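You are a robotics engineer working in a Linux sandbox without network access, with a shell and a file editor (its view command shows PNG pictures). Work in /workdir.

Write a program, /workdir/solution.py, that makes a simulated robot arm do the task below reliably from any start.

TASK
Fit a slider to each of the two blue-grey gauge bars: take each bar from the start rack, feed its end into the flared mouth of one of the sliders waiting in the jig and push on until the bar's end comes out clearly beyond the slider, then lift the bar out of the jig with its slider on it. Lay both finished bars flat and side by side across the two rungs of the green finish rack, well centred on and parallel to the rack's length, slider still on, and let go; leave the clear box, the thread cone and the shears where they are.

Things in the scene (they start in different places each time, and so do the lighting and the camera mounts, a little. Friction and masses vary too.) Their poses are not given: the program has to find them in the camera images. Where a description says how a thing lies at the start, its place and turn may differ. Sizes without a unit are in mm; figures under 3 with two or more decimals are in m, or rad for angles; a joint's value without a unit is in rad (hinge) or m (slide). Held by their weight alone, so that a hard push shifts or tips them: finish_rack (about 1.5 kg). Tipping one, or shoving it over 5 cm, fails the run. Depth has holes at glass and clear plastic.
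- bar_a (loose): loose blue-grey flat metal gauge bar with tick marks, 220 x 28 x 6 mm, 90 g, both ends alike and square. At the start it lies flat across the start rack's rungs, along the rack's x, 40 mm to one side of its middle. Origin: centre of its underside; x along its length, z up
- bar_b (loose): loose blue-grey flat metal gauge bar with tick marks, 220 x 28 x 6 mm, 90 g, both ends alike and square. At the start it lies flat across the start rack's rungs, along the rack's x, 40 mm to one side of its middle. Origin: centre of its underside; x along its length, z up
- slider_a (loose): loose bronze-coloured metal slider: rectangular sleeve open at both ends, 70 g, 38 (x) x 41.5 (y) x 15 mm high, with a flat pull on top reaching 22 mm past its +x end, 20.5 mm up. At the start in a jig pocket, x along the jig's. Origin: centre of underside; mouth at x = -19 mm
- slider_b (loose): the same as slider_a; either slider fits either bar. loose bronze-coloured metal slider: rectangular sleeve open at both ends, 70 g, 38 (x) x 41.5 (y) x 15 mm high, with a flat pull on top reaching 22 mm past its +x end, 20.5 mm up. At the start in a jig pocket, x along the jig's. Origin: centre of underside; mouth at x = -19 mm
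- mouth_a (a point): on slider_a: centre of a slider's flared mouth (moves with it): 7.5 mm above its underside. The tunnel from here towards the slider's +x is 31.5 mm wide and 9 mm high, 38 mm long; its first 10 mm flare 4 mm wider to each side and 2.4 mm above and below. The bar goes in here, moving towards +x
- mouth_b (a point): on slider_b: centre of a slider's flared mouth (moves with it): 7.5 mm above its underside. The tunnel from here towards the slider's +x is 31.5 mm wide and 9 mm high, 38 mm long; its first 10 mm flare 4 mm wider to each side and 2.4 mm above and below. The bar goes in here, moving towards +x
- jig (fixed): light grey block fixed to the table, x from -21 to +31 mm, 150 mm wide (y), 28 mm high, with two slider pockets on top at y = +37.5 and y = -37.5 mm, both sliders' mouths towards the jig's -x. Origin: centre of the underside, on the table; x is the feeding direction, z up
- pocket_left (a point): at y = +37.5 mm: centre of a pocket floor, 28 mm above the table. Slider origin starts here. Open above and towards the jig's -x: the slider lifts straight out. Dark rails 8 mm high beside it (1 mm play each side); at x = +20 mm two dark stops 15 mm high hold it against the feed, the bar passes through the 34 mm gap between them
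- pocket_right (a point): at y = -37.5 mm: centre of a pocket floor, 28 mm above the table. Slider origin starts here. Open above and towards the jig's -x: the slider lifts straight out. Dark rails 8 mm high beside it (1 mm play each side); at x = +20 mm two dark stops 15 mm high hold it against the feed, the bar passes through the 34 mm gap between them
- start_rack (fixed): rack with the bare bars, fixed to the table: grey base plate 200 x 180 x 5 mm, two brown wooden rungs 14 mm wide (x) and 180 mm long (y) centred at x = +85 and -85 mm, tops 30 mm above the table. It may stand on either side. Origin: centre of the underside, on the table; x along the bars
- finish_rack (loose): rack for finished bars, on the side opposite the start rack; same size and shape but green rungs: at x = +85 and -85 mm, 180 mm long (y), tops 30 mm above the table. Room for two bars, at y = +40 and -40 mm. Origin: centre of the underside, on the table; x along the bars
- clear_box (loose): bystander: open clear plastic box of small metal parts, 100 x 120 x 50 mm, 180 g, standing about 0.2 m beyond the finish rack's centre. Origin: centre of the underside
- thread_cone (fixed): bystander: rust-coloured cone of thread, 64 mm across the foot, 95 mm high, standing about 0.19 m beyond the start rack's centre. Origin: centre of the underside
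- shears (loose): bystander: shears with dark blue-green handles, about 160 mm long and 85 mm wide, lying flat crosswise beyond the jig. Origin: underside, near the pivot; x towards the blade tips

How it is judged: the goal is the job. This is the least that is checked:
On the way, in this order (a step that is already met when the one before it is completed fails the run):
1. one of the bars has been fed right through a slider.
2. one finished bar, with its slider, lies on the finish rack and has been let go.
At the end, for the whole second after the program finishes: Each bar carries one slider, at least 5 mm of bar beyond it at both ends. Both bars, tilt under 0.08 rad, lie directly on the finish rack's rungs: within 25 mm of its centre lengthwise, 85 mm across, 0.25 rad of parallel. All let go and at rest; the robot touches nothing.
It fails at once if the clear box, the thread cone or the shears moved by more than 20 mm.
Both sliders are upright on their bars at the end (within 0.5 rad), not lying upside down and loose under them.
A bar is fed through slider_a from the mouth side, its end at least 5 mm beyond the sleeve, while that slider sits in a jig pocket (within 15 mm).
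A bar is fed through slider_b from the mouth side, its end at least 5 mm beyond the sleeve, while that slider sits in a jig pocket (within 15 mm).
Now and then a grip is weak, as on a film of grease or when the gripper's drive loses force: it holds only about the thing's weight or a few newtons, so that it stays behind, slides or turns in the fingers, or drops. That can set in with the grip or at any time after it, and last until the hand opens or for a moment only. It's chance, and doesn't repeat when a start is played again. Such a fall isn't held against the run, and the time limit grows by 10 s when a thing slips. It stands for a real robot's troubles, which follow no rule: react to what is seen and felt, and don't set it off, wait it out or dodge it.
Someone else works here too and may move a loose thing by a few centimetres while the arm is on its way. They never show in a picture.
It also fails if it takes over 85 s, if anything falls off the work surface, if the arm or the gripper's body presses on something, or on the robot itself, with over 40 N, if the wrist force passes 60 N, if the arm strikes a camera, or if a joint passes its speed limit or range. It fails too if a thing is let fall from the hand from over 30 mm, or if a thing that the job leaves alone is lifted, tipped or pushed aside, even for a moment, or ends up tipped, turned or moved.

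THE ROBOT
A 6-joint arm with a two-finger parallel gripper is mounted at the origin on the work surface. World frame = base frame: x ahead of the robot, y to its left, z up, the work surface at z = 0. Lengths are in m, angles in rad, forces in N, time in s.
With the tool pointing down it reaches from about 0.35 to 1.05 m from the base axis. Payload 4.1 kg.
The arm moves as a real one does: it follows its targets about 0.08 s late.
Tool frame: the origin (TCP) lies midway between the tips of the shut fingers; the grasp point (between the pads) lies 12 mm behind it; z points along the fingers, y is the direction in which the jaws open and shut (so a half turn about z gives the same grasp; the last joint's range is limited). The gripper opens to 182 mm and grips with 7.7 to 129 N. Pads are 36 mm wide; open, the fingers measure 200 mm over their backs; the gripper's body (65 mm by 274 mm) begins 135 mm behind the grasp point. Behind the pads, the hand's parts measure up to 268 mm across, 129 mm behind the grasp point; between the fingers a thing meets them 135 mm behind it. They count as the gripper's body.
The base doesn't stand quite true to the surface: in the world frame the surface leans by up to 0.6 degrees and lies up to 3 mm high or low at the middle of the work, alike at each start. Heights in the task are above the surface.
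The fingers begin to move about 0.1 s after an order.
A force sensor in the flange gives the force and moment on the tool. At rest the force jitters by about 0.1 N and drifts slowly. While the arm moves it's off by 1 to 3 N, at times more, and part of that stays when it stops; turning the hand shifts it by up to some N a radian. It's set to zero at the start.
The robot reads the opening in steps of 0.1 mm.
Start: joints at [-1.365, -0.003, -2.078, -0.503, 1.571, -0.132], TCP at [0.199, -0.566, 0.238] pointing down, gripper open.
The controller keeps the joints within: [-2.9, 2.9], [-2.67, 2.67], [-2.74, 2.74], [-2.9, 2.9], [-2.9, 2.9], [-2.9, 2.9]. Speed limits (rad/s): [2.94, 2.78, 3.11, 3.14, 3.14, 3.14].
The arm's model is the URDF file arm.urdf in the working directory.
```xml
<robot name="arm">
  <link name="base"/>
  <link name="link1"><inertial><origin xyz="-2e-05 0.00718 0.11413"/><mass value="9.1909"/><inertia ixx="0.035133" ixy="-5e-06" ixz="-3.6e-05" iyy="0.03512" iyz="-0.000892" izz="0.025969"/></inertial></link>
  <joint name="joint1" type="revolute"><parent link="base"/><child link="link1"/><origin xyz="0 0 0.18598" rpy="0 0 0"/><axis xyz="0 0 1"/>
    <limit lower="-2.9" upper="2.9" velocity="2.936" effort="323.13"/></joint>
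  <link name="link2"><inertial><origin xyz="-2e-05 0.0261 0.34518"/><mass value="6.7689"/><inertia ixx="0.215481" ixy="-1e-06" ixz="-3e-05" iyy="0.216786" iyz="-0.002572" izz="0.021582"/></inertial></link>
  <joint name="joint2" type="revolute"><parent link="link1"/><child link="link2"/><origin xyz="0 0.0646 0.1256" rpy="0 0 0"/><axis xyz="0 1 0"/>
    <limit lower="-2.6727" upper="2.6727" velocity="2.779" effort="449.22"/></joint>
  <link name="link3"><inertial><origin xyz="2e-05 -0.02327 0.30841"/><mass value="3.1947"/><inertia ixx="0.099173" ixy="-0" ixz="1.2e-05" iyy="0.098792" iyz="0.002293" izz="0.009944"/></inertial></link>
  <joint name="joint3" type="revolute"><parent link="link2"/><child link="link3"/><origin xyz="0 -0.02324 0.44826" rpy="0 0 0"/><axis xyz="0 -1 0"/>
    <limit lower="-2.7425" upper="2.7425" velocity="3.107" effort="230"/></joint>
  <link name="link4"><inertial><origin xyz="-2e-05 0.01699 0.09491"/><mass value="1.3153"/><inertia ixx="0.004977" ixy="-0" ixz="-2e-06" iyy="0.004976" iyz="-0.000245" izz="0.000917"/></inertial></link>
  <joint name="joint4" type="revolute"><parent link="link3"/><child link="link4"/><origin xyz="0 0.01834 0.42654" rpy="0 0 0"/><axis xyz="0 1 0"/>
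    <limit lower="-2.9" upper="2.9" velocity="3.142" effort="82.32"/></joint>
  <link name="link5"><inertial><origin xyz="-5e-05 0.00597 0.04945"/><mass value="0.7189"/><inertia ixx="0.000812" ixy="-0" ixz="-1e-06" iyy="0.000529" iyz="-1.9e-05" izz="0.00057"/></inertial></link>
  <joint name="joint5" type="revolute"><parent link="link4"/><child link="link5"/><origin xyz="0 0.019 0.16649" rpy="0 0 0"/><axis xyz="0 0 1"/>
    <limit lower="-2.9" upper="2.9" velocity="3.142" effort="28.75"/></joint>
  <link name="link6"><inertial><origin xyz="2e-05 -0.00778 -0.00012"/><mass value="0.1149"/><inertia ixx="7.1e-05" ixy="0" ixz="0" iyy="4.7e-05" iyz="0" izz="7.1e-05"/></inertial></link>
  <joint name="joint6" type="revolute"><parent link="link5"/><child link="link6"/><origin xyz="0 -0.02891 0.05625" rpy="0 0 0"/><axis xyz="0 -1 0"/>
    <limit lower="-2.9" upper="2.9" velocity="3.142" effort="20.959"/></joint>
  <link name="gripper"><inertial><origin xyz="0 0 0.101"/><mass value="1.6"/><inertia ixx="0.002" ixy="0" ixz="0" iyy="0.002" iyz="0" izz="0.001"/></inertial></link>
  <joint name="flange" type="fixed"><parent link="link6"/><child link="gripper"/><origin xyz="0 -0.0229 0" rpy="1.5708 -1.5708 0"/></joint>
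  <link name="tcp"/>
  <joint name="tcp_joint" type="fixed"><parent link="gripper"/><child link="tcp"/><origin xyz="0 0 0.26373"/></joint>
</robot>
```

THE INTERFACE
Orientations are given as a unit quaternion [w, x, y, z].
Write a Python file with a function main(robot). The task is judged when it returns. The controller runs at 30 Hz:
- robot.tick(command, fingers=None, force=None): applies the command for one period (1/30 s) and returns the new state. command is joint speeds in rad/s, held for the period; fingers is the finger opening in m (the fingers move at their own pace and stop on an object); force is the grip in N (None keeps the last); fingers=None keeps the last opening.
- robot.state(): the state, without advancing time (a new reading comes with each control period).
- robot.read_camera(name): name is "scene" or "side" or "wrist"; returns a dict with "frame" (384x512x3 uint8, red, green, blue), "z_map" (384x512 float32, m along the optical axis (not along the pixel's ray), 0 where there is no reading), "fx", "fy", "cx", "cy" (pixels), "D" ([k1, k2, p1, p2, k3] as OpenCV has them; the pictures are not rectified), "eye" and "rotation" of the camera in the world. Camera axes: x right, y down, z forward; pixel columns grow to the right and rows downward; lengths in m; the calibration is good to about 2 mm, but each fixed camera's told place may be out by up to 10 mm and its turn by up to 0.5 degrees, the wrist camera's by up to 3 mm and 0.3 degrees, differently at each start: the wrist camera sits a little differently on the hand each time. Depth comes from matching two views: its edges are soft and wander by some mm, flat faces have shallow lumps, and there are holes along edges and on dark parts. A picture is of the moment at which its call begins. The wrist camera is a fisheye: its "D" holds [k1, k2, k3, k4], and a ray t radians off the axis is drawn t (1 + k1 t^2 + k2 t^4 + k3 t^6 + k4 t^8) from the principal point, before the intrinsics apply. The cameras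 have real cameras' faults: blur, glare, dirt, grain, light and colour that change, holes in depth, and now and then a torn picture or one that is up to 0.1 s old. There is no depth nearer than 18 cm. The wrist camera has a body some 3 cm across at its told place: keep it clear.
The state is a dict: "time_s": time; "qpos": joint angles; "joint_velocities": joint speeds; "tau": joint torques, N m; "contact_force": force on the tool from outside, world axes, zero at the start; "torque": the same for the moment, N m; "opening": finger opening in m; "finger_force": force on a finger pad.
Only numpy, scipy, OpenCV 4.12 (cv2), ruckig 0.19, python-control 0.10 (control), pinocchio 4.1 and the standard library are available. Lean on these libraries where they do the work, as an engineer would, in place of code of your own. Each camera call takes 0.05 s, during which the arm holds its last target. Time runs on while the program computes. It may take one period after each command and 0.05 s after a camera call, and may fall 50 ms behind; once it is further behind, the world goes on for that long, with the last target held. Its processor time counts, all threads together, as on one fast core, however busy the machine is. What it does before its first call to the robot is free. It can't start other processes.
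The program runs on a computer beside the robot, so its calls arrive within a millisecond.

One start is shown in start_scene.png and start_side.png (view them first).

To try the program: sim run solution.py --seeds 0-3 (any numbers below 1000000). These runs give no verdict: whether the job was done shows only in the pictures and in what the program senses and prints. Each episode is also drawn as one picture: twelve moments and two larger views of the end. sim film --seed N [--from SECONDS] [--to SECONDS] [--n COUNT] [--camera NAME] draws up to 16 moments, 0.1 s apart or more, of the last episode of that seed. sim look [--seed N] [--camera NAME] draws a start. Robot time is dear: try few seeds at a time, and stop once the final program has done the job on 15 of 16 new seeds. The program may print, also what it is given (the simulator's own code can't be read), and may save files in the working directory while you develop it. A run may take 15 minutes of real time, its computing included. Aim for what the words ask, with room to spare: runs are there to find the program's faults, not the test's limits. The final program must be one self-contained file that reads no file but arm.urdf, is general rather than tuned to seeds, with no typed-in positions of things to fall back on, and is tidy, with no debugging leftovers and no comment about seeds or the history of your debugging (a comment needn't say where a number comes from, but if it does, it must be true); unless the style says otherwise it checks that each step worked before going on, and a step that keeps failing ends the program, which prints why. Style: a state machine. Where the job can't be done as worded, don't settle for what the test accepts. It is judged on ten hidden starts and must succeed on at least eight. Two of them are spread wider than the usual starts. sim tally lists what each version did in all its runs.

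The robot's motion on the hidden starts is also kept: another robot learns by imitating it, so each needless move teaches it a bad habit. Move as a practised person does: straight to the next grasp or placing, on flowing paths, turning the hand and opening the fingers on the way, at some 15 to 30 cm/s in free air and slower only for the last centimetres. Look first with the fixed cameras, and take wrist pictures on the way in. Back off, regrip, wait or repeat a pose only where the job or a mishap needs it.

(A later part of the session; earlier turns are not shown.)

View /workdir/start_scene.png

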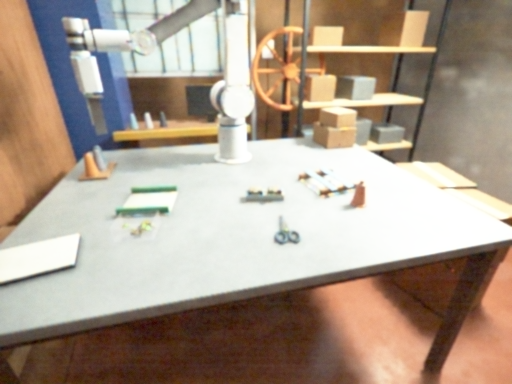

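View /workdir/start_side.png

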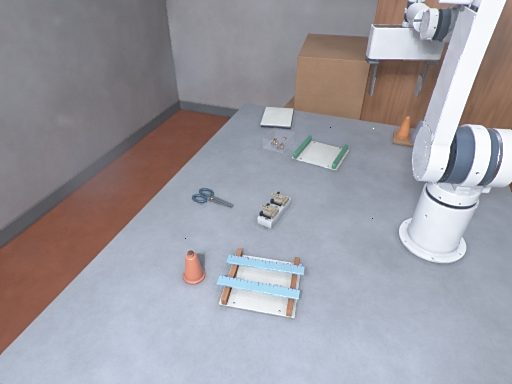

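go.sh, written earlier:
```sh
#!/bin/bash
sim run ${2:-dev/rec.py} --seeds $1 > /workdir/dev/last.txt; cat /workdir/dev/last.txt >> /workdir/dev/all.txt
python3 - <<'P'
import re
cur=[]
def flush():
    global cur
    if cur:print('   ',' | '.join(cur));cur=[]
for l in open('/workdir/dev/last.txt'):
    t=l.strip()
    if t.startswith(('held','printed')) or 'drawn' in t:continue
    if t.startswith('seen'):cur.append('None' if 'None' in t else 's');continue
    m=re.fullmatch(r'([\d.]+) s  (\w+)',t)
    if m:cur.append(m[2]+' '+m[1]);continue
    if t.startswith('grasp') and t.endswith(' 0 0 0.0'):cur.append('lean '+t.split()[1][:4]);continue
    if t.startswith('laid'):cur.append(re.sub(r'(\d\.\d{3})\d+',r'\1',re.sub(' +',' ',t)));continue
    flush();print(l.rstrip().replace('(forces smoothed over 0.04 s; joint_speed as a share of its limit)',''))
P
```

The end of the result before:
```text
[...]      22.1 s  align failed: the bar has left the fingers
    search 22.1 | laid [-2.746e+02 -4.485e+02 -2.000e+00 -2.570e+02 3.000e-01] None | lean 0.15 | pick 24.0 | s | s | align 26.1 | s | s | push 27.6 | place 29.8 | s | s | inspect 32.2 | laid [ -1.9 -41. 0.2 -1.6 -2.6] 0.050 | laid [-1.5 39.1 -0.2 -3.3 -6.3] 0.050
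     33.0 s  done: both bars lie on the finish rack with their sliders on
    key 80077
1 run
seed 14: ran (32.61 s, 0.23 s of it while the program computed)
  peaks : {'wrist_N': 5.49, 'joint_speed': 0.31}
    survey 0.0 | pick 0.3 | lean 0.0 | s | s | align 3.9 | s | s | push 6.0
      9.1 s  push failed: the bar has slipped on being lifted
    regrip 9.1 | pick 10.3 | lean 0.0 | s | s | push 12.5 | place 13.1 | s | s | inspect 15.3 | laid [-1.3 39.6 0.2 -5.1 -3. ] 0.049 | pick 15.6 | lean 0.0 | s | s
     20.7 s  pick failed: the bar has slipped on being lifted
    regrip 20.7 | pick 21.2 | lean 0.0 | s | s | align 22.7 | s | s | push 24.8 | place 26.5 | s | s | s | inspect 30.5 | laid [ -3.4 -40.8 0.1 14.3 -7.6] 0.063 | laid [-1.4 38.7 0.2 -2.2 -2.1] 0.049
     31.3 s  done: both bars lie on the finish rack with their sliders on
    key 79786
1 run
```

```bash
cd /workdir; python3 dev/t3.py 81582 | sed -n 9,22p; python3 dev/d1.py 81582:10.6 81582:11.2 81582:11.7 81582:12.3 81582:15 81582:15.2
```

View /workdir/pics/s.png

```text
push       7.7 17ms [[-4.4, 1.0, 14.2, -3.1, 0.3]] [(50, 1)] 
push       8.0 17ms [[-4.3, 1.1, 14.1, -2.4, -0.3]] [(51, 1)] 
search    10.6 14ms [[52.8, 3.5, -139.0, -10.9, -58.0]] [(49, 1)] 
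pick      11.0 17ms [[32.8, 2.0, -122.6, -1.8, -18.4]] [(50, 1)] 
pick      11.4 12ms [] [] 
pick      11.7 17ms [[-7.5, -0.5, -56.6, 4.6, -6.8]] [(50, 1)] 
pick      15.0 16ms [] [] 
pick      15.1 16ms [] [] 
pick      15.3 16ms [] [] 
search    16.9 17ms [[30.7, 1.0, -138.9, -8.6, -57.5]] [(49, 1)] 
pick      17.1 13ms [[30.8, 1.0, -138.7, -7.0, -58.7]] [(49, 1)] 
pick      17.5 16ms [[-2.2, -0.9, -101.5, 3.5, -7.3]] [(49, 1)] 
pick      20.6 15ms [] [] 
pick      20.8 21ms [] [] 
10.625 [(array([ 653.1,  128.5,   10.9, -176.8,  -57.6]), np.float64(0.04900000000000021))]
11.0417 [(array([ 653.4,  128.4,   11. , -176.5,  -52.9]), np.float64(0.05000000000000021))]
11.675 [(array([ 652.2,  128.5,   11.2, -171.7,  -57.3]), np.float64(0.05000000000000021))]
11.675 [(array([ 652.2,  128.5,   11.2, -171.7,  -57.3]), np.float64(0.05000000000000021))]
14.9917 []
15.1417 []
```

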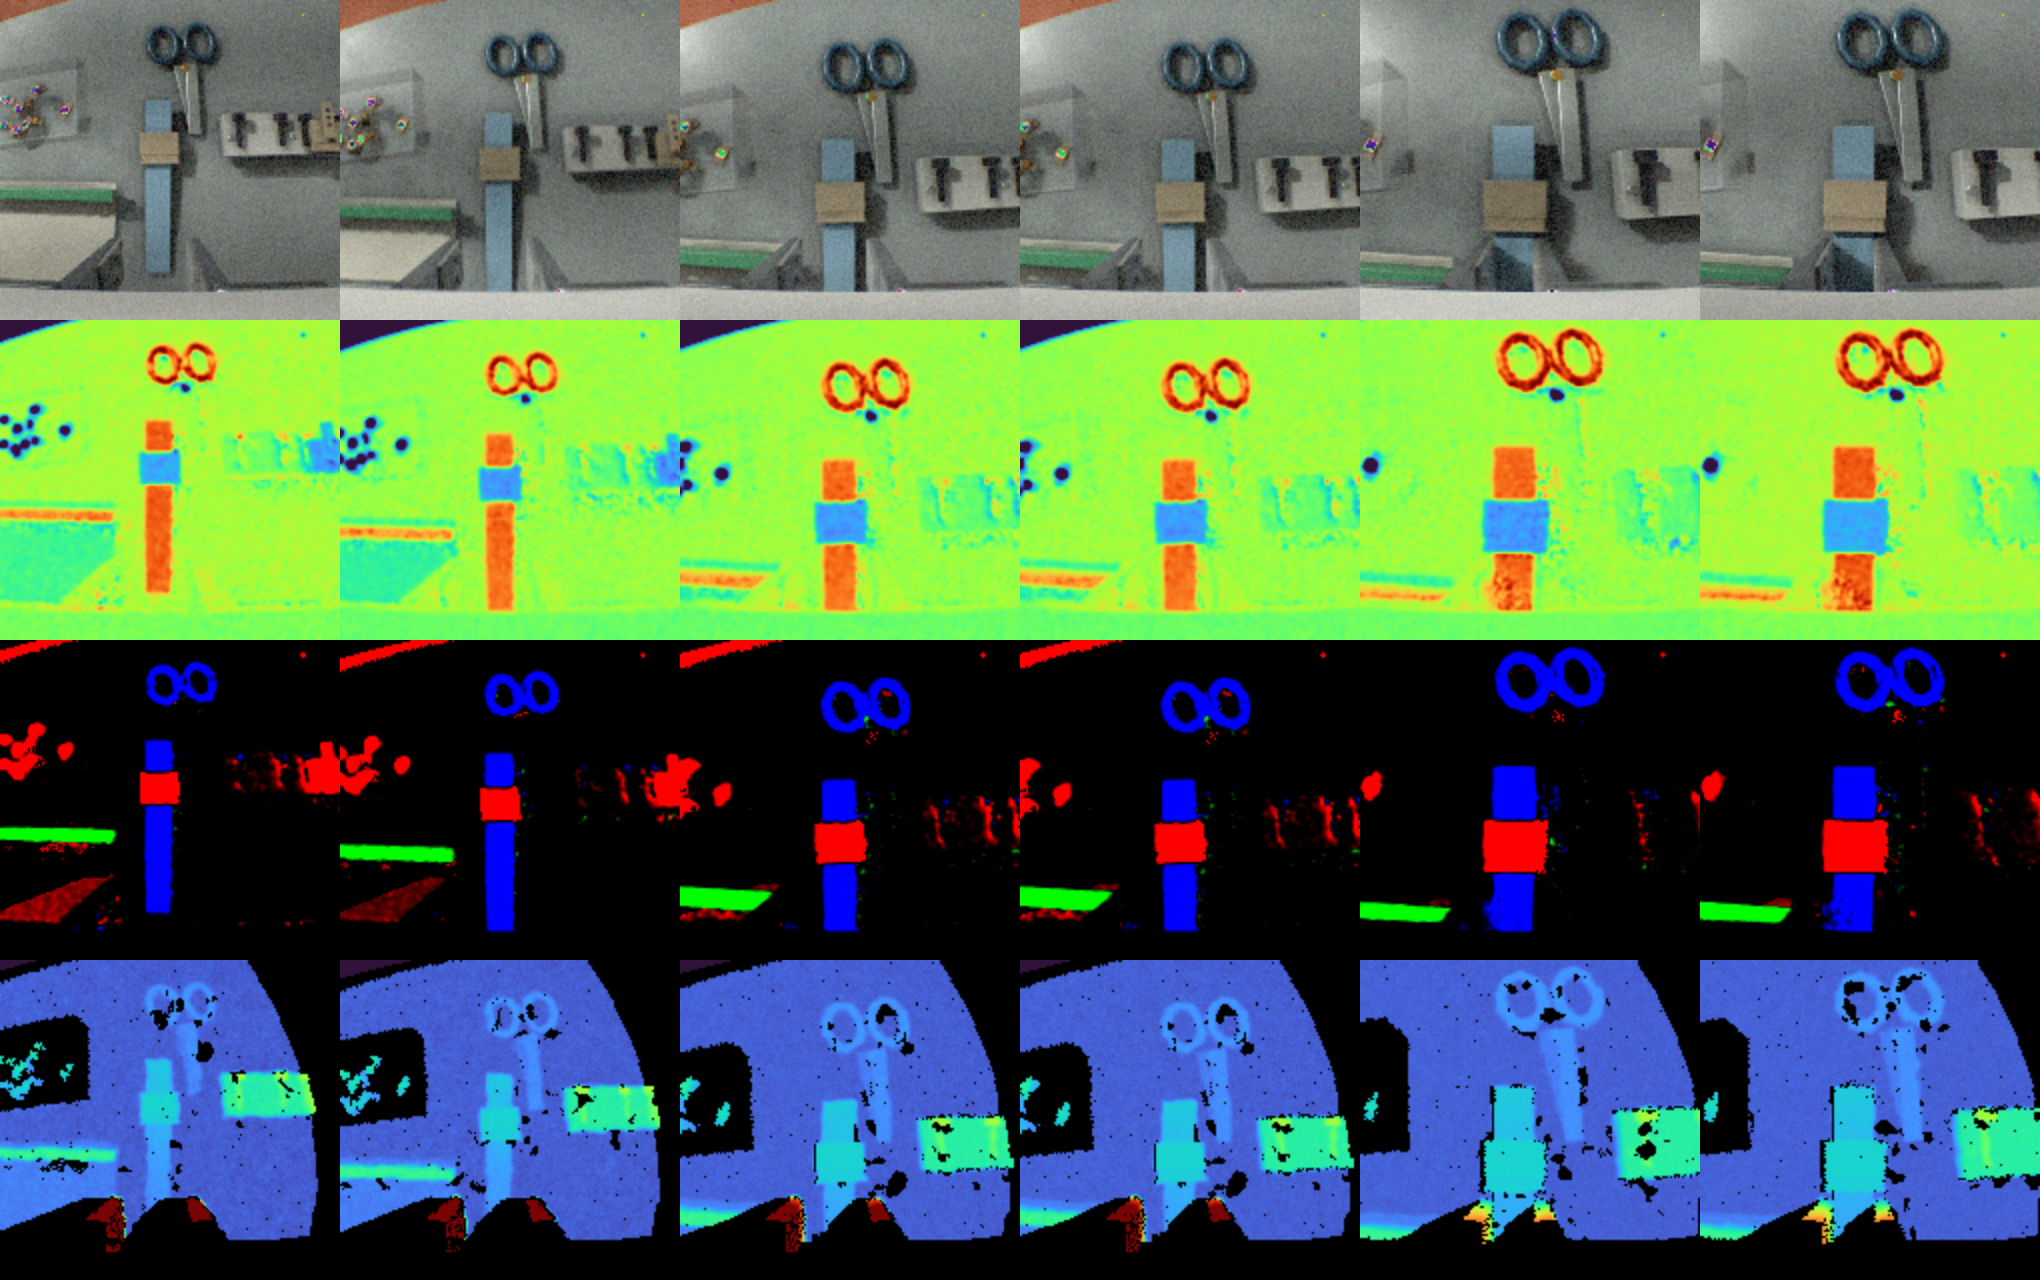

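```bash
cd /workdir; python3 - <<'E'
import sys;sys.path.insert(0,'dev')
from ed import Ed
e=Ed()
e.rep('''    pull = np.where(np.isnan(above), pull, np.abs(above) < 0.005).mean(1)
''','''    pull = np.where(np.isnan(above), pull, np.abs(above) < 0.005).mean(1)
    overhang = np.maximum(running_mean(pull, 24, 38), running_mean(pull, -38, -24))
''')
e.rep("return Bar(pose, xs[best], pull[best] > 0.3)","return Bar(pose, xs[best], overhang[best] > 0.3)")
e.between("def find_bars(","    bars = []",'''def find_bars(picture, heading, spread):
    """The bars in a wrist picture that point within the spread of the heading."""
    blue = (picture.blue > 0.5).astype("u1")
    for outline in cv2.findContours(blue, cv2.RETR_EXTERNAL, cv2.CHAIN_APPROX_SIMPLE)[0]:
        area = cv2.contourArea(outline)
        if area > 100:
            filled = cv2.drawContours(np.zeros_like(blue), [outline], 0, 1, cv2.FILLED)
            if cv2.countNonZero(filled & blue) < 0.8 * area:    # rings: the shears' handles
                blue &= 1 - filled
    points = picture.points[picture.valid & (blue > 0) & (picture.height > 0.003) & (picture.height < 0.2)]
''')
e.rep("heading + np.arange(-np.pi / 2, np.pi / 2, 0.03))","heading + np.arange(-spread, spread, 0.025))")
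e.rep("find_bars(picture, coords(self.bar.pose)[3])","find_bars(picture, coords(self.bar.pose)[3], 0.6)")
e.rep("find_bars(picture, coords(self.finish)[3])","find_bars(picture, coords(self.finish)[3], 0.6)")
e.rep("find_bars(picture, coords(view)[3])","find_bars(picture, coords(view)[3], np.pi / 2)")
e.rep("find_bars(picture, coords(hand)[3])","find_bars(picture, coords(hand)[3], 0.2)")
e.save()
E
sed -i 's/S.find_bars(pic,S.coords(H)\[3\])/S.find_bars(pic,S.coords(H)[3],1.57 if d["tag"]=="search" else .6 if d["state"]["opening"]>.03 else .2)/' dev/t3.py dev/d1.py dev/t2.py
python3 dev/t3.py 81582 | sed -n 9,20p
cat > dev/t4.py <<'E'
from show import *
import time,collections
# regression over all recordings: misses and outliers
for f in keys():
    o=load(f);cam=None;H_=[];msg=[];T=[]
    for d in o['pics']:
        if d['name']!='wrist' or 'finished' not in d:continue
        cam=cam or S.Camera(d);H=S.KINEMATICS.hand(d['state']['qpos']);t=time.time();pic=S.Picture(cam,d,(H*S.frame(.06)).translation,.26);held=abs(d['state']['opening']-.028)<.002
        B=sorted(S.find_bars(pic,S.coords(H)[3],1.57 if d['tag']=='search' else .2 if held else .6),key=lambda b:S.apart(b.pose,H));tag='%s@%.1f'%(d['tag'],d['state']['time_s'])
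        if not B:msg.append(tag+' nobar');continue
        b=B[0]
        if held:H_.append(S.coords(H.actInv(b.pose))[[1,3]])
        if d['tag'] in('place','inspect','push') and(b.slider is None or not b.upright):msg.append(tag+' slider %s %s'%(b.slider,b.upright))
        if d['tag']=='align' and b.slider is not None:msg.append(tag+' false slider')
        if d['tag'] in('place','inspect') and S.find_finish_rack(pic,S.frame(*d['finish'])) is None:msg.append(tag+' norack')
        if d['tag']=='align':
            p=d['pocket'];both=d['finished']==0
            if S.find_sliders(pic,S.frame(*d['jig']),[p,-p] if both else [p],both) is None:msg.append(tag+' nojig')
        T.append(time.time()-t)
    if H_:H_=np.array(H_);print(f,(abs(H_-np.median(H_,0)).max(0)*1e3).round(1),'%.0fms'%(max(T)*1e3),msg)
E
python3 dev/t4.py
```

```text
push       7.7 13ms [[-4.4, 1.0, 14.2, -3.1, 0.2]] [(50, 1)] 
push       8.0 13ms [[-4.3, 1.1, 14.1, -2.3, -0.2]] [(51, 1)] 
search    10.6 13ms [[52.9, 3.5, -139.0, -10.9, -57.1]] [(49, 0)] 
pick      11.0 13ms [[32.9, 2.0, -122.6, -1.8, -18.1]] [(50, 0)] 
pick      11.4 13ms [[-4.1, -0.4, -85.6, 0.4, 3.5]] [(49, 0)] 
pick      11.7 14ms [[-7.5, -0.5, -56.5, 4.6, -5.8]] [(50, 0)] 
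pick      15.0 13ms [[-4.5, 1.3, 7.3, -9.8, 3.0]] [(49, 0)] 
pick      15.1 14ms [[-4.6, 1.1, 7.4, -5.2, 3.3]] [(49, 0)] 
pick      15.3 14ms [[-4.4, 1.1, 7.2, -4.2, 3.0]] [(49, 0)] 
search    16.9 13ms [[30.6, 1.0, -138.9, -8.6, -57.7]] [(49, 0)] 
pick      17.1 12ms [[30.8, 1.0, -138.7, -7.0, -58.4]] [(49, 0)] 
pick      17.5 13ms [[-2.2, -0.9, -101.4, 3.5, -7.2]] [(49, 0)] 
78201 [0.3 3.3] 26ms ['pick@14.2 nobar']
78574 [0.1 3.3] 27ms []
78627 [0.2 2. ] 38ms []
79089 [0.3 3.6] 27ms []
79603 [0.2 3.6] 30ms []
79616 [0.2 1.6] 27ms []
79786 [0.3 8. ] 29ms []
80077 [ 0.8 12.4] 27ms []
80148 [0.3 4. ] 27ms []
80154 [0.4 4.3] 32ms []
80289 [0.4 6.7] 28ms []
80475 [0.2 3.3] 27ms []
80972 [0.4 2.5] 28ms ['place@29.8 slider 0.043000000000000205 False']
81043 [0.2 2.2] 30ms []
81424 [0.2 2. ] 28ms ['pick@12.8 nobar']
81486 [0.3 2.8] 27ms []
81582 [0.2 5.3] 30ms []
81970 [0.3 2.5] 31ms []
82163 [0.1 1.5] 27ms []
82626 [0.3 4.3] 28ms []
```

```bash
cd /workdir && wc -l solution.py && sed -n 1,420p solution.py
```

```bash
cd /workdir && sed -n 421,800p solution.py
```

```bash
cd /workdir && sed -n 801,1200p solution.py; cat dev/go.sh; cat dev/ed.py
```

```text
1171 solution.py
"""Fit a slider to each of two gauge bars and lay both on the finish rack.

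The fixed cameras give the layout, the wrist camera refines each target on the way in, and
a state machine (class Job) takes each bar through pick, feed, place and inspect.

Poses are pinocchio SE3s with z up. The hand's frame has its origin at the TCP, the jaws
along y and the wrist camera on the +x side; a bar is held along that x.
"""
from collections import Counter, deque
from dataclasses import dataclass

import cv2
import numpy as np
import pinocchio as pin
from ruckig import InputParameter, OutputParameter, Result, Ruckig, Synchronization, Trajectory

cv2.setNumThreads(1)

# The things (m). Heights are above the table.
BAR_LENGTH, BAR_WIDTH, BAR_THICKNESS = 0.220, 0.028, 0.006
SLEEVE_LENGTH, SLEEVE_WIDTH, SLEEVE_TOP = 0.038, 0.0415, 0.043
PULL_WIDTH, PULL_TIP, PULL_TOP = 0.013, 0.041, 0.0485
TUNNEL_HEIGHT, POCKET_Y, JIG_BACK = 0.0355, 0.0375, 0.021
RUNG_X, RUNG_WIDTH, RUNG_LENGTH, RUNG_TOP, SLOT_Y = 0.085, 0.014, 0.180, 0.030, 0.040
RACKED_HEIGHT = RUNG_TOP + BAR_THICKNESS / 2

# The hand.
PAD_WIDTH, FINGER_THICKNESS = 0.036, 0.009
OPENING = 0.046          # leaves room for a neighbouring bar
GRIP_FORCE = 25.0        # N; a bar that jams slides in the pads before the wrist is overloaded
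DEEP, SHALLOW = 0.014, 0.0045   # how far the pads' lowest corner reaches below a bar's centre

# The plan.
SLIDER_SEAT = 0.050      # slider's centre ahead of the bar's: between the rungs once laid down
SLIDER_LIMIT = RUNG_X - RUNG_WIDTH / 2 - SLEEVE_LENGTH / 2
ENTRY = (BAR_LENGTH + SLEEVE_LENGTH) / 2 + 0.022    # the same distance before the feed
CRUISE = 0.080           # a carried bar and its slider pass over the jig and the clear box
FAST, GENTLE, FEED = 0.28, 0.13, 0.065      # m/s
FEEL = 0.004                                # m/s; any faster, fingertips meet the table too hard
DT = 1 / 30


class Mishap(Exception):
    """A step went wrong; `then` names the state that puts it right (None: nothing does)."""

    def __init__(self, reason, then):
        super().__init__(reason)
        self.then = then


def frame(x=0.0, y=0.0, z=0.0, yaw=0.0, pitch=0.0):
    return pin.SE3(pin.rpy.rpyToMatrix(0.0, float(pitch), float(yaw)), np.array([x, y, z], float))


def coords(pose):
    """x, y, z, yaw, pitch of a pose."""
    _, pitch, yaw = pin.rpy.matrixToRpy(pose.rotation)
    return np.r_[pose.translation, yaw, pitch]


def to_world(pose, points):
    return points @ pose.rotation.T + pose.translation


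def to_local(pose, points):
    return (points - pose.translation) @ pose.rotation


def apart(a, b):
    """Horizontal distance between two poses."""
    return np.linalg.norm((a.translation - b.translation)[:2])


def wrap(angle, period=2 * np.pi):
    return (angle + period / 2) % period - period / 2


def grid(xs, ys, z=0.0):
    x, y = np.meshgrid(xs, ys, indexing="ij")
    return np.stack([x, y, np.full_like(x, z)], -1)


def ramp(value, low, high):
    return np.clip((value - low) / (high - low), 0, 1)


# ---------------------------------------------------------------------------- seeing

def fit_plane(points, start, bands):
    """Fit z = a x + b y + c to the points within ever narrower bands of the last fit."""
    design = np.c_[points[:, :2], np.ones(len(points))]
    plane = np.array(start, float)
    for band in bands:
        near = np.abs(points[:, 2] - design @ plane) < band
        if near.sum() >= 20:
            plane = np.linalg.lstsq(design[near], points[near, 2], rcond=None)[0]
    return plane


class Camera:
    """A camera's lens model and the ray through each of its pixels."""

    def __init__(self, shot):
        self.matrix = np.array([[shot["fx"], 0, shot["cx"]], [0, shot["fy"], shot["cy"]], [0, 0, 1]])
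        self.distortion = np.array(shot["D"], float)
        self.fisheye = len(self.distortion) == 4
        rows, columns = shot["z_map"].shape
        pixels = grid(np.arange(rows, dtype=float), np.arange(columns, dtype=float))[..., 1::-1]
        undistort = cv2.fisheye.undistortPoints if self.fisheye else cv2.undistortPoints
        rays = undistort(pixels.reshape(-1, 1, 2), self.matrix, self.distortion)
        self.rays = np.dstack([rays.reshape(rows, columns, 2), np.ones((rows, columns))]).astype("f4")

    def project(self, points):
        """Pixels of points given in the camera's frame."""
        rays = points[:, :2] / np.maximum(points[:, 2:], 1e-3)
        if self.fisheye:
            return cv2.fisheye.distortPoints(rays[None], self.matrix, self.distortion)[0]
        rays = np.c_[rays, np.ones(len(rays))]
        return cv2.projectPoints(rays, np.zeros(3), np.zeros(3), self.matrix, self.distortion)[0][:, 0]


class Picture:
    """One shot, with heights above the table and colours relative to the table's."""
    UNCLIP = np.arctanh(np.arange(0.5, 256) / 262).astype("f4")     # restores washed-out highlights

    def __init__(self, camera, shot, centre, radius):
        w, x, y, z = shot["rotation"]
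        self.camera = camera
        self.pose = pin.SE3(pin.Quaternion(w, x, y, z).normalized().matrix(), np.array(shot["eye"], float))
        depth = np.where(shot["z_map"] > 0, shot["z_map"], np.float32("nan"))
        self.points = cv2.transform(camera.rays * depth[..., None], self.pose.homogeneous[:3])
        x, y, z = cv2.split(self.points)
        self.valid = cv2.magnitude(x - float(centre[0]), y - float(centre[1])) < radius
        low = (self.valid & (np.abs(z) < 0.03))[::3, ::3]
        ground = self.points[::3, ::3][low]
        if len(ground) < 200:
            raise Mishap("the table cannot be made out", "again")
        # Seen from near by, the table is told from a rack's base plate by narrow bands.
        bands = (0.0025, 0.002, 0.002, 0.0018) if camera.fisheye else (0.010, 0.006, 0.004, 0.004)
        self.table = fit_plane(ground, (0, 0, np.percentile(ground[:, 2], 25)), bands)
        self.height = cv2.transform(self.points, np.array([[-self.table[0], -self.table[1], 1, -self.table[2]]]))
        bare = low & (np.abs(self.height[::3, ::3]) < 0.003)
        colour = cv2.LUT(shot["frame"], self.UNCLIP)
        colour = cv2.transform(colour, np.diag(1 / np.median(colour[::3, ::3][bare], axis=0)))
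        self.tint = colour[..., 2] - colour[..., 0]
        red, green, blue = cv2.split(cv2.GaussianBlur(colour, (0, 0), 0.9))
        coolness = (blue - red) / (blue + red + 0.1)
        self.green = ramp((green - np.maximum(red, blue)) / (green + 0.1), 0.04, 0.14)
        self.blue = ramp(coolness, 0.04, 0.11) * (1 - self.green)
        # Shadows on the table can look bronze too, and so can the hand's body, which fills the rows without depth.
        self.bronze = ramp(-coolness, 0.035, 0.085) * ~(self.height < 0.009)
        self.bronze[np.flatnonzero(self.valid.any(1))[-1]:] = 0

    def level(self, x, y, height, yaw=0.0):
        """The level pose at this height above the table."""
        return frame(x, y, self.table @ (x, y, 1) + height, yaw)

    def sample(self, image, points):
        """An image's values where a 2-D array of world points is seen."""
        pixels = self.camera.project(to_local(self.pose, points.reshape(-1, 3)))
        pixels = pixels.reshape(*points.shape[:2], 2).astype("f4")
        return cv2.remap(image, pixels, None, cv2.INTER_LINEAR)

    def probe(self, pose, places):
        """Blue, bronze, and how far above each place (given in a pose's frame) the surface is; nan if unknown."""
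        points = to_world(pose, places)
        above = (self.sample(self.points, points) - points) @ pose.rotation[:, 2]
        return self.sample(self.blue, points), self.sample(self.bronze, points), above


def match(top_view, xs, ys, shape, yaws):
    """Best (score, x, y, yaw) in a top view for a shape of weighted rectangles (x, y, length, width, weight)."""
    cell = xs[1] - xs[0]
    half = int(max(np.hypot(abs(x) + l / 2, abs(y) + w / 2) for x, y, l, w, _ in shape) / cell) + 1
    steps = np.arange(-half, half + 1) * cell
    upright = np.zeros((len(steps), len(steps)), "f4")
    for x, y, length, width, weight in shape:
        cover = np.outer(ramp(length / 2 - abs(steps - x), -cell / 2, cell / 2),
                         ramp(width / 2 - abs(steps - y), -cell / 2, cell / 2))
        upright += weight * cover / cover.sum()
    best = (-np.inf, 0, 0, 0)
    for yaw in yaws:
        turned = cv2.warpAffine(upright, cv2.getRotationMatrix2D((half, half), np.degrees(yaw), 1), upright.shape)
        scores = cv2.filter2D(top_view, -1, turned, borderType=cv2.BORDER_CONSTANT)
        _, score, _, (column, row) = cv2.minMaxLoc(scores)
        best = max(best, (score, xs[row], ys[column], yaw))
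    return best


def find_strip(points, width, yaws):
    """Hough search for the straight strip of this width that holds most points: (yaw, inlier mask)."""
    cell = 0.002
    flat = points[:, :2] - points[:, :2].mean(0)
    some = flat[::max(1, len(flat) // 800)]
    normals = np.c_[-np.sin(yaws), np.cos(yaws)]
    half = int(np.linalg.norm(flat, axis=1).max() / cell) + 2
    bins = np.rint(normals @ some.T / cell).astype(int) + half + np.arange(len(yaws))[:, None] * 2 * half
    votes = np.bincount(bins.ravel(), minlength=len(yaws) * 2 * half).reshape(len(yaws), -1).astype("f4")
    kernel = np.r_[-np.ones(3), np.ones(int(width / cell) | 1), -np.ones(3)]
    _, _, _, (column, row) = cv2.minMaxLoc(cv2.filter2D(votes, -1, kernel[None], borderType=cv2.BORDER_CONSTANT))
    return yaws[row], np.abs(flat @ normals[row] - (column - half) * cell) < width / 2 + cell


def fit_outline(picture, image, pose, outline, reaches, turn=True):
    """Shift a pose in its own plane until its outline lies where the image falls off outwards.

    An outline's rows are short edge pieces: x, y, z and the outward normal's x and y.
    Returns the pose and which pieces were found.
    """
    step = 0.0005
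    centres, normals = outline[:, :3], np.c_[outline[:, 3:], np.zeros(len(outline))]
    along = np.cross((0, 0, 1), normals)[:, None, None] * np.linspace(-0.004, 0.004, 5)[None, :, None, None]
    lever = np.cross(centres, normals)[:, 2] * turn
    design = np.c_[normals[:, :2], lever / 0.05]
    for reach in reaches:
        offsets = np.arange(-reach - 0.002, reach + 0.0021, step)
        probes = centres[:, None, None] + along + normals[:, None, None] * offsets[:, None]
        profiles = picture.sample(image, to_world(pose, probes.reshape(len(outline), -1, 3)))
        profiles = cv2.GaussianBlur(profiles.reshape(len(outline), 5, -1).mean(1), (7, 1), 1.5)
        falls = profiles[:, :-6] - profiles[:, 6:]
        rows, peak = np.arange(len(outline)), falls[:, 1:-1].argmax(1) + 1
        before, top, after = (falls[rows, peak + k] for k in (-1, 0, 1))
        shift = offsets[peak + 3] + step * np.clip((after - before) / (2 * (2 * top - before - after) + 1e-9), -1, 1)
        strength = ramp(top, 0.03, 0.15)
        move = np.zeros(3)
        for scale in (reach, reach / 2, 0.001, 0.0007):
            weight = strength / (1 + ((shift - design @ move) / scale) ** 2)
            move = np.linalg.solve(design.T * weight @ design + 0.01 * np.eye(3), design.T * weight @ shift)
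        pose = pose * frame(move[0], move[1], 0, move[2] / 0.05)
    return pose, (strength > 0.1) & (np.abs(shift - design @ move) < 0.0015)


BAR_OUTLINE = np.array(
    [(x, s * BAR_WIDTH / 2, BAR_THICKNESS / 2, 0, s) for s in (1, -1) for x in np.linspace(-0.1, 0.1, 17)]
    + [(s * BAR_LENGTH / 2, y, BAR_THICKNESS / 2, s, 0) for s in (1, -1) for y in (-0.008, 0, 0.008)])
SLIDER_OUTLINE = np.array(
    [(x, s * SLEEVE_WIDTH / 2, SLEEVE_TOP, 0, s) for s in (1, -1) for x in (-0.004, 0.004, 0.012)]
    + [(x, s * PULL_WIDTH / 2, PULL_TOP, 0, s) for s in (1, -1) for x in (0.027, 0.035)]
    + [(SLEEVE_LENGTH / 2, y, SLEEVE_TOP, 1, 0) for y in (-0.014, 0.014)]
    + [(-SLEEVE_LENGTH / 2, y, SLEEVE_TOP + 0.002, -1, 0) for y in (-0.012, -0.004, 0.004, 0.012)]
    + [(PULL_TIP, 0, PULL_TOP, 1, 0)]) - (0, 0, TUNNEL_HEIGHT, 0, 0)


@dataclass
class Bar:
    pose: pin.SE3           # of its centre
    slider: float = None    # where along it a slider's centre is
    upright: bool = True    # the slider's pull is on top


def running_mean(values, first, last):
    """For each index i, the mean of the values from i + first to i + last."""
    pad = max(abs(first), abs(last))
    sums = np.r_[0, np.cumsum(np.pad(values, pad))]
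    index = np.arange(len(values)) + pad
    return (sums[index + last + 1] - sums[index + first]) / (last - first + 1)


def with_slider(picture, pose):
    """The bar at this pose, with its slider if a sleeve hides the blue and a pull stands above it."""
    xs = np.arange(-0.18, 0.18, 0.001)
    blue, bronze, above = picture.probe(pose, grid(xs, [-0.012, -0.010, 0.010, 0.012], 0.006))
    bronze = bronze * ~(np.abs(above) > 0.008)
    sleeve = running_mean(np.maximum((1 - blue) * (np.abs(above) < 0.008), bronze).mean(1), -19, 19)
    bronze = running_mean(bronze.mean(1), -19, 19)
    _, pull, above = picture.probe(pose, grid(xs, [-0.003, 0, 0.003], 0.012))
    pull = np.where(np.isnan(above), pull, np.abs(above) < 0.005).mean(1)
    overhang = np.maximum(running_mean(pull, 24, 38), running_mean(pull, -38, -24))
    pull = np.maximum(running_mean(pull, 0, 39), running_mean(pull, -39, 0))
    score = (sleeve + 0.5 * np.maximum(pull, bronze)) * (np.abs(xs) < (BAR_LENGTH + SLEEVE_LENGTH) / 2)
    best = score.argmax()
    if sleeve[best] < 0.6 or max(pull[best], bronze[best]) < 0.55:
        return Bar(pose)
    return Bar(pose, xs[best], overhang[best] > 0.3)


def fit_bar(picture, strip, yaw):
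    """The bar in a strip of blue points, placed by its front end as the hand may hide the rest; or None."""
    side_view = to_local(frame(*np.median(strip, axis=0), yaw), strip)[:, (0, 2)]
    slope, in_line = find_strip(side_view, 0.008, np.arange(-1.0, 1.0, 0.02))
    strip = strip[in_line]
    top = frame(*strip.mean(0), yaw, -slope)
    local = to_local(top, strip)
    xs = np.sort(local[:, 0])
    xs = max(np.split(xs, np.flatnonzero(np.diff(xs) > SLEEVE_LENGTH / 2 + PULL_TIP + 0.005) + 1), key=len)
    if len(xs) < 100:
        return None
    slope, _, rise = fit_plane(local[np.abs(local[:, 1]) < BAR_WIDTH / 2 - 0.004], (0, 0, 0), (0.006, 0.003, 0.002))
    top = top * frame(z=rise, pitch=-np.arctan(slope))
    # Glare or dirt can bleach the end: follow the flat top on from the last blue.
    ahead = xs[-5] + np.arange(-0.002, 0.06, 0.001)
    _, bronze, above = picture.probe(top, grid(ahead, np.linspace(-0.008, 0.008, 5)))
    flat = ((np.abs(above) < 0.0025) & (bronze < 0.5)).mean(1) > 0.3
    front = ahead[np.argmax(running_mean(flat, 0, 3) == 0)]
    pose, found = fit_outline(picture, picture.tint, top * frame(max(front, xs[-5]) - BAR_LENGTH / 2, 0, -BAR_THICKNESS / 2),
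                              BAR_OUTLINE, (0.007, 0.004, 0.0025))
    blue, bronze, above = picture.probe(pose, grid(np.linspace(0, 0.105, 22), [-0.009, 0, 0.009], BAR_THICKNESS / 2))
    filled = np.where(np.isnan(above), blue + bronze, above > -0.003).mean()
    return with_slider(picture, pose) if found.sum() >= 9 and filled > 0.75 else None


def find_bars(picture, heading, spread):
    """The bars in a wrist picture that point within the spread of the heading."""
    blue = (picture.blue > 0.5).astype("u1")
    for outline in cv2.findContours(blue, cv2.RETR_EXTERNAL, cv2.CHAIN_APPROX_SIMPLE)[0]:
        area = cv2.contourArea(outline)
        if area > 100:
            filled = cv2.drawContours(np.zeros_like(blue), [outline], 0, 1, cv2.FILLED)
            if cv2.countNonZero(filled & blue) < 0.8 * area:    # rings: the shears' handles
                blue &= 1 - filled
    points = picture.points[picture.valid & (blue > 0) & (picture.height > 0.003) & (picture.height < 0.2)]
    bars = []
    for _ in range(4):
        if len(points) < 120 or len(bars) == 2:
            break
        yaw, inside = find_strip(points, BAR_WIDTH, heading + np.arange(-spread, spread, 0.025))
        bar = fit_bar(picture, points[inside], yaw) if inside.sum() >= 120 else None
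        if bar:
            bars.append(bar)
            inside = (np.abs(to_local(bar.pose, points)) < (BAR_LENGTH / 2 + 0.01, BAR_WIDTH, 1)).all(1)
        points = points[~inside]
    return bars


def find_finish_rack(picture, guess):
    """The finish rack's pose at the height of a bar laid on it, from its far rung; or None."""
    x, y, _, yaw, _ = coords(guess)
    cells = to_world(picture.level(x, y, RUNG_TOP, yaw), grid(np.arange(0, 0.17, 0.002), np.arange(-0.18, 0.18, 0.002)))
    points = cells[picture.sample(picture.green, cells) > 0.5]
    if len(points) < 80:
        return None
    yaw, inside = find_strip(points, RUNG_WIDTH, yaw + np.pi / 2 + np.arange(-0.6, 0.6, 0.02))
    dx, dy, x, y = cv2.fitLine(points[inside, :2], cv2.DIST_L2, 0, 0.01, 0.01).ravel()
    rung = frame(x, y, 0, yaw - np.pi / 2 + wrap(np.arctan2(dy, dx) - yaw, np.pi))
    # Along the rung: what is green or of its height speaks for it, what is lower against it.
    ys = np.arange(-0.2, 0.2, 0.001)
    line = to_world(rung, grid([-0.003, 0, 0.003], ys, points[0, 2]))
    height = picture.sample(picture.height, line)
    evidence = np.where(height < RUNG_TOP / 2, -1.0, np.abs(height - RUNG_TOP) < 0.004)
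    evidence = 2 * picture.sample(picture.green, line) + np.where(np.isnan(height), -0.5, evidence)
    score = running_mean(np.clip(evidence, -1, 1).mean(0), -90, 90)
    fitting = ys[score > score.max() - 0.01]
    if score.max() < 0.4 or np.ptp(fitting) > 0.03:
        return None
    x, y, _, yaw, _ = coords(rung * frame(-RUNG_X, fitting.mean()))
    return picture.level(x, y, RACKED_HEIGHT, yaw)


def find_sliders(picture, guess, pockets, turn):
    """The jig's pose at tunnel height, from the sliders in the given pockets; or None."""
    x, y, _, yaw, _ = coords(guess)
    top = picture.level(x, y, SLEEVE_TOP, yaw)
    xs, ys = np.arange(-0.07, 0.08, 0.002), np.arange(-0.1, 0.1, 0.002)
    shape = [(x, y, length, width, weight / len(pockets)) for y in pockets for x, length, width, weight in
             ((0, SLEEVE_LENGTH, SLEEVE_WIDTH, 1.2), (0.03, 0.022, PULL_WIDTH, 0.3), (0.01, 0.076, 0.06, -1.2))]
    _, bronze, above = picture.probe(top, grid(xs, ys))
    view = np.where(np.isnan(above), bronze, (bronze + (np.abs(above - 0.002) < 0.006)) / 2).astype("f4")
    view *= np.abs(ys[:, None] - pockets).min(1) < 0.06
    score, dx, dy, dyaw = match(view, xs, ys, shape, np.arange(-0.2, 0.21, 0.05) if turn else [0])
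    if score < 0.35:
        return None
    x, y, _, yaw, _ = coords(top * frame(dx, dy, 0, dyaw))
    outline = np.vstack([SLIDER_OUTLINE + (0, y, 0, 0, 0) for y in pockets])
    jig, found = fit_outline(picture, -picture.tint, picture.level(x, y, TUNNEL_HEIGHT, yaw), outline,
                             (0.004, 0.0025), turn)
    return jig if found.mean() > 0.5 else None


def find_layout(picture, known):
    """Add to `known` the rough poses of the start rack, finish rack and jig seen by a fixed camera."""
    xs, ys = np.arange(0.2, 1.0, 0.005), np.arange(-0.7, 0.7, 0.005)
    cells = grid(xs, ys)
    cells[..., 2] = cells[..., :2] @ picture.table[:2] + picture.table[2] + RACKED_HEIGHT
    raised = np.where(picture.valid & (picture.height < 0.065), ramp(picture.height, 0.010, 0.025), 0)
    blue, green, raised = cv2.split(picture.sample(cv2.merge([picture.blue, picture.green, raised]), cells))
    raised *= (1 - blue) * (1 - green)
    shapes = {
        "start": (blue, 0.25, [(0, y, BAR_LENGTH, BAR_WIDTH, 0.5) for y in (SLOT_Y, -SLOT_Y)] + [(0, 0, 0.25, 0.13, -0.5)]),
        "finish": (green, 0.4, [(x, 0, RUNG_WIDTH, RUNG_LENGTH, 0.5) for x in (RUNG_X, -RUNG_X)] + [(0, 0, 0.22, 0.22, -0.5)]),
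        "jig": (raised, 0.5, [(0.005, 0, 0.052, 0.15, 1.6), (0.005, 0, 0.09, 0.19, -1.35)])}
    for name, (view, least, shape) in shapes.items():
        if name not in known:
            yaw = match(view, xs, ys, shape, np.arange(-1.2, 1.21, 0.12))[3]
            score, x, y, yaw = match(view, xs, ys, shape, yaw + np.arange(-0.09, 0.1, 0.03))
            if score < least:
                return
            known[name] = frame(x, y, TUNNEL_HEIGHT if name == "jig" else RACKED_HEIGHT, yaw)
        raised *= (np.abs(to_local(known[name], cells)[..., :2]) > (0.12, 0.10)).any(-1)


# ---------------------------------------------------------------------------- moving

class Kinematics:
    """The arm's model, in terms of the z-up hand frame."""
    FLIP = pin.SE3(np.diag([1.0, -1.0, -1.0]), np.zeros(3))

    def __init__(self):
        self.model = pin.buildModelFromUrdf("arm.urdf")
        self.data = self.model.createData()
        self.tcp = self.model.getFrameId("tcp")

    def hand(self, q):
        pin.framesForwardKinematics(self.model, self.data, q)
        return self.data.oMf[self.tcp] * self.FLIP

    def joints(self, hand, q, rounds=3):
        for _ in range(rounds):
            now = self.hand(q)
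            error = np.r_[hand.translation - now.translation, pin.log3(hand.rotation @ now.rotation.T)]
            jacobian = pin.computeFrameJacobian(self.model, self.data, q, self.tcp, pin.LOCAL_WORLD_ALIGNED)
            q = q + np.clip(np.linalg.solve(jacobian, error), -0.4, 0.4)
        return q

    def within_limits(self, q, margin):
        return np.all(np.abs(q) < self.model.upperPositionLimit - margin)

    def gravity(self, q):
        return pin.computeGeneralizedGravity(self.model, self.data, q)
```

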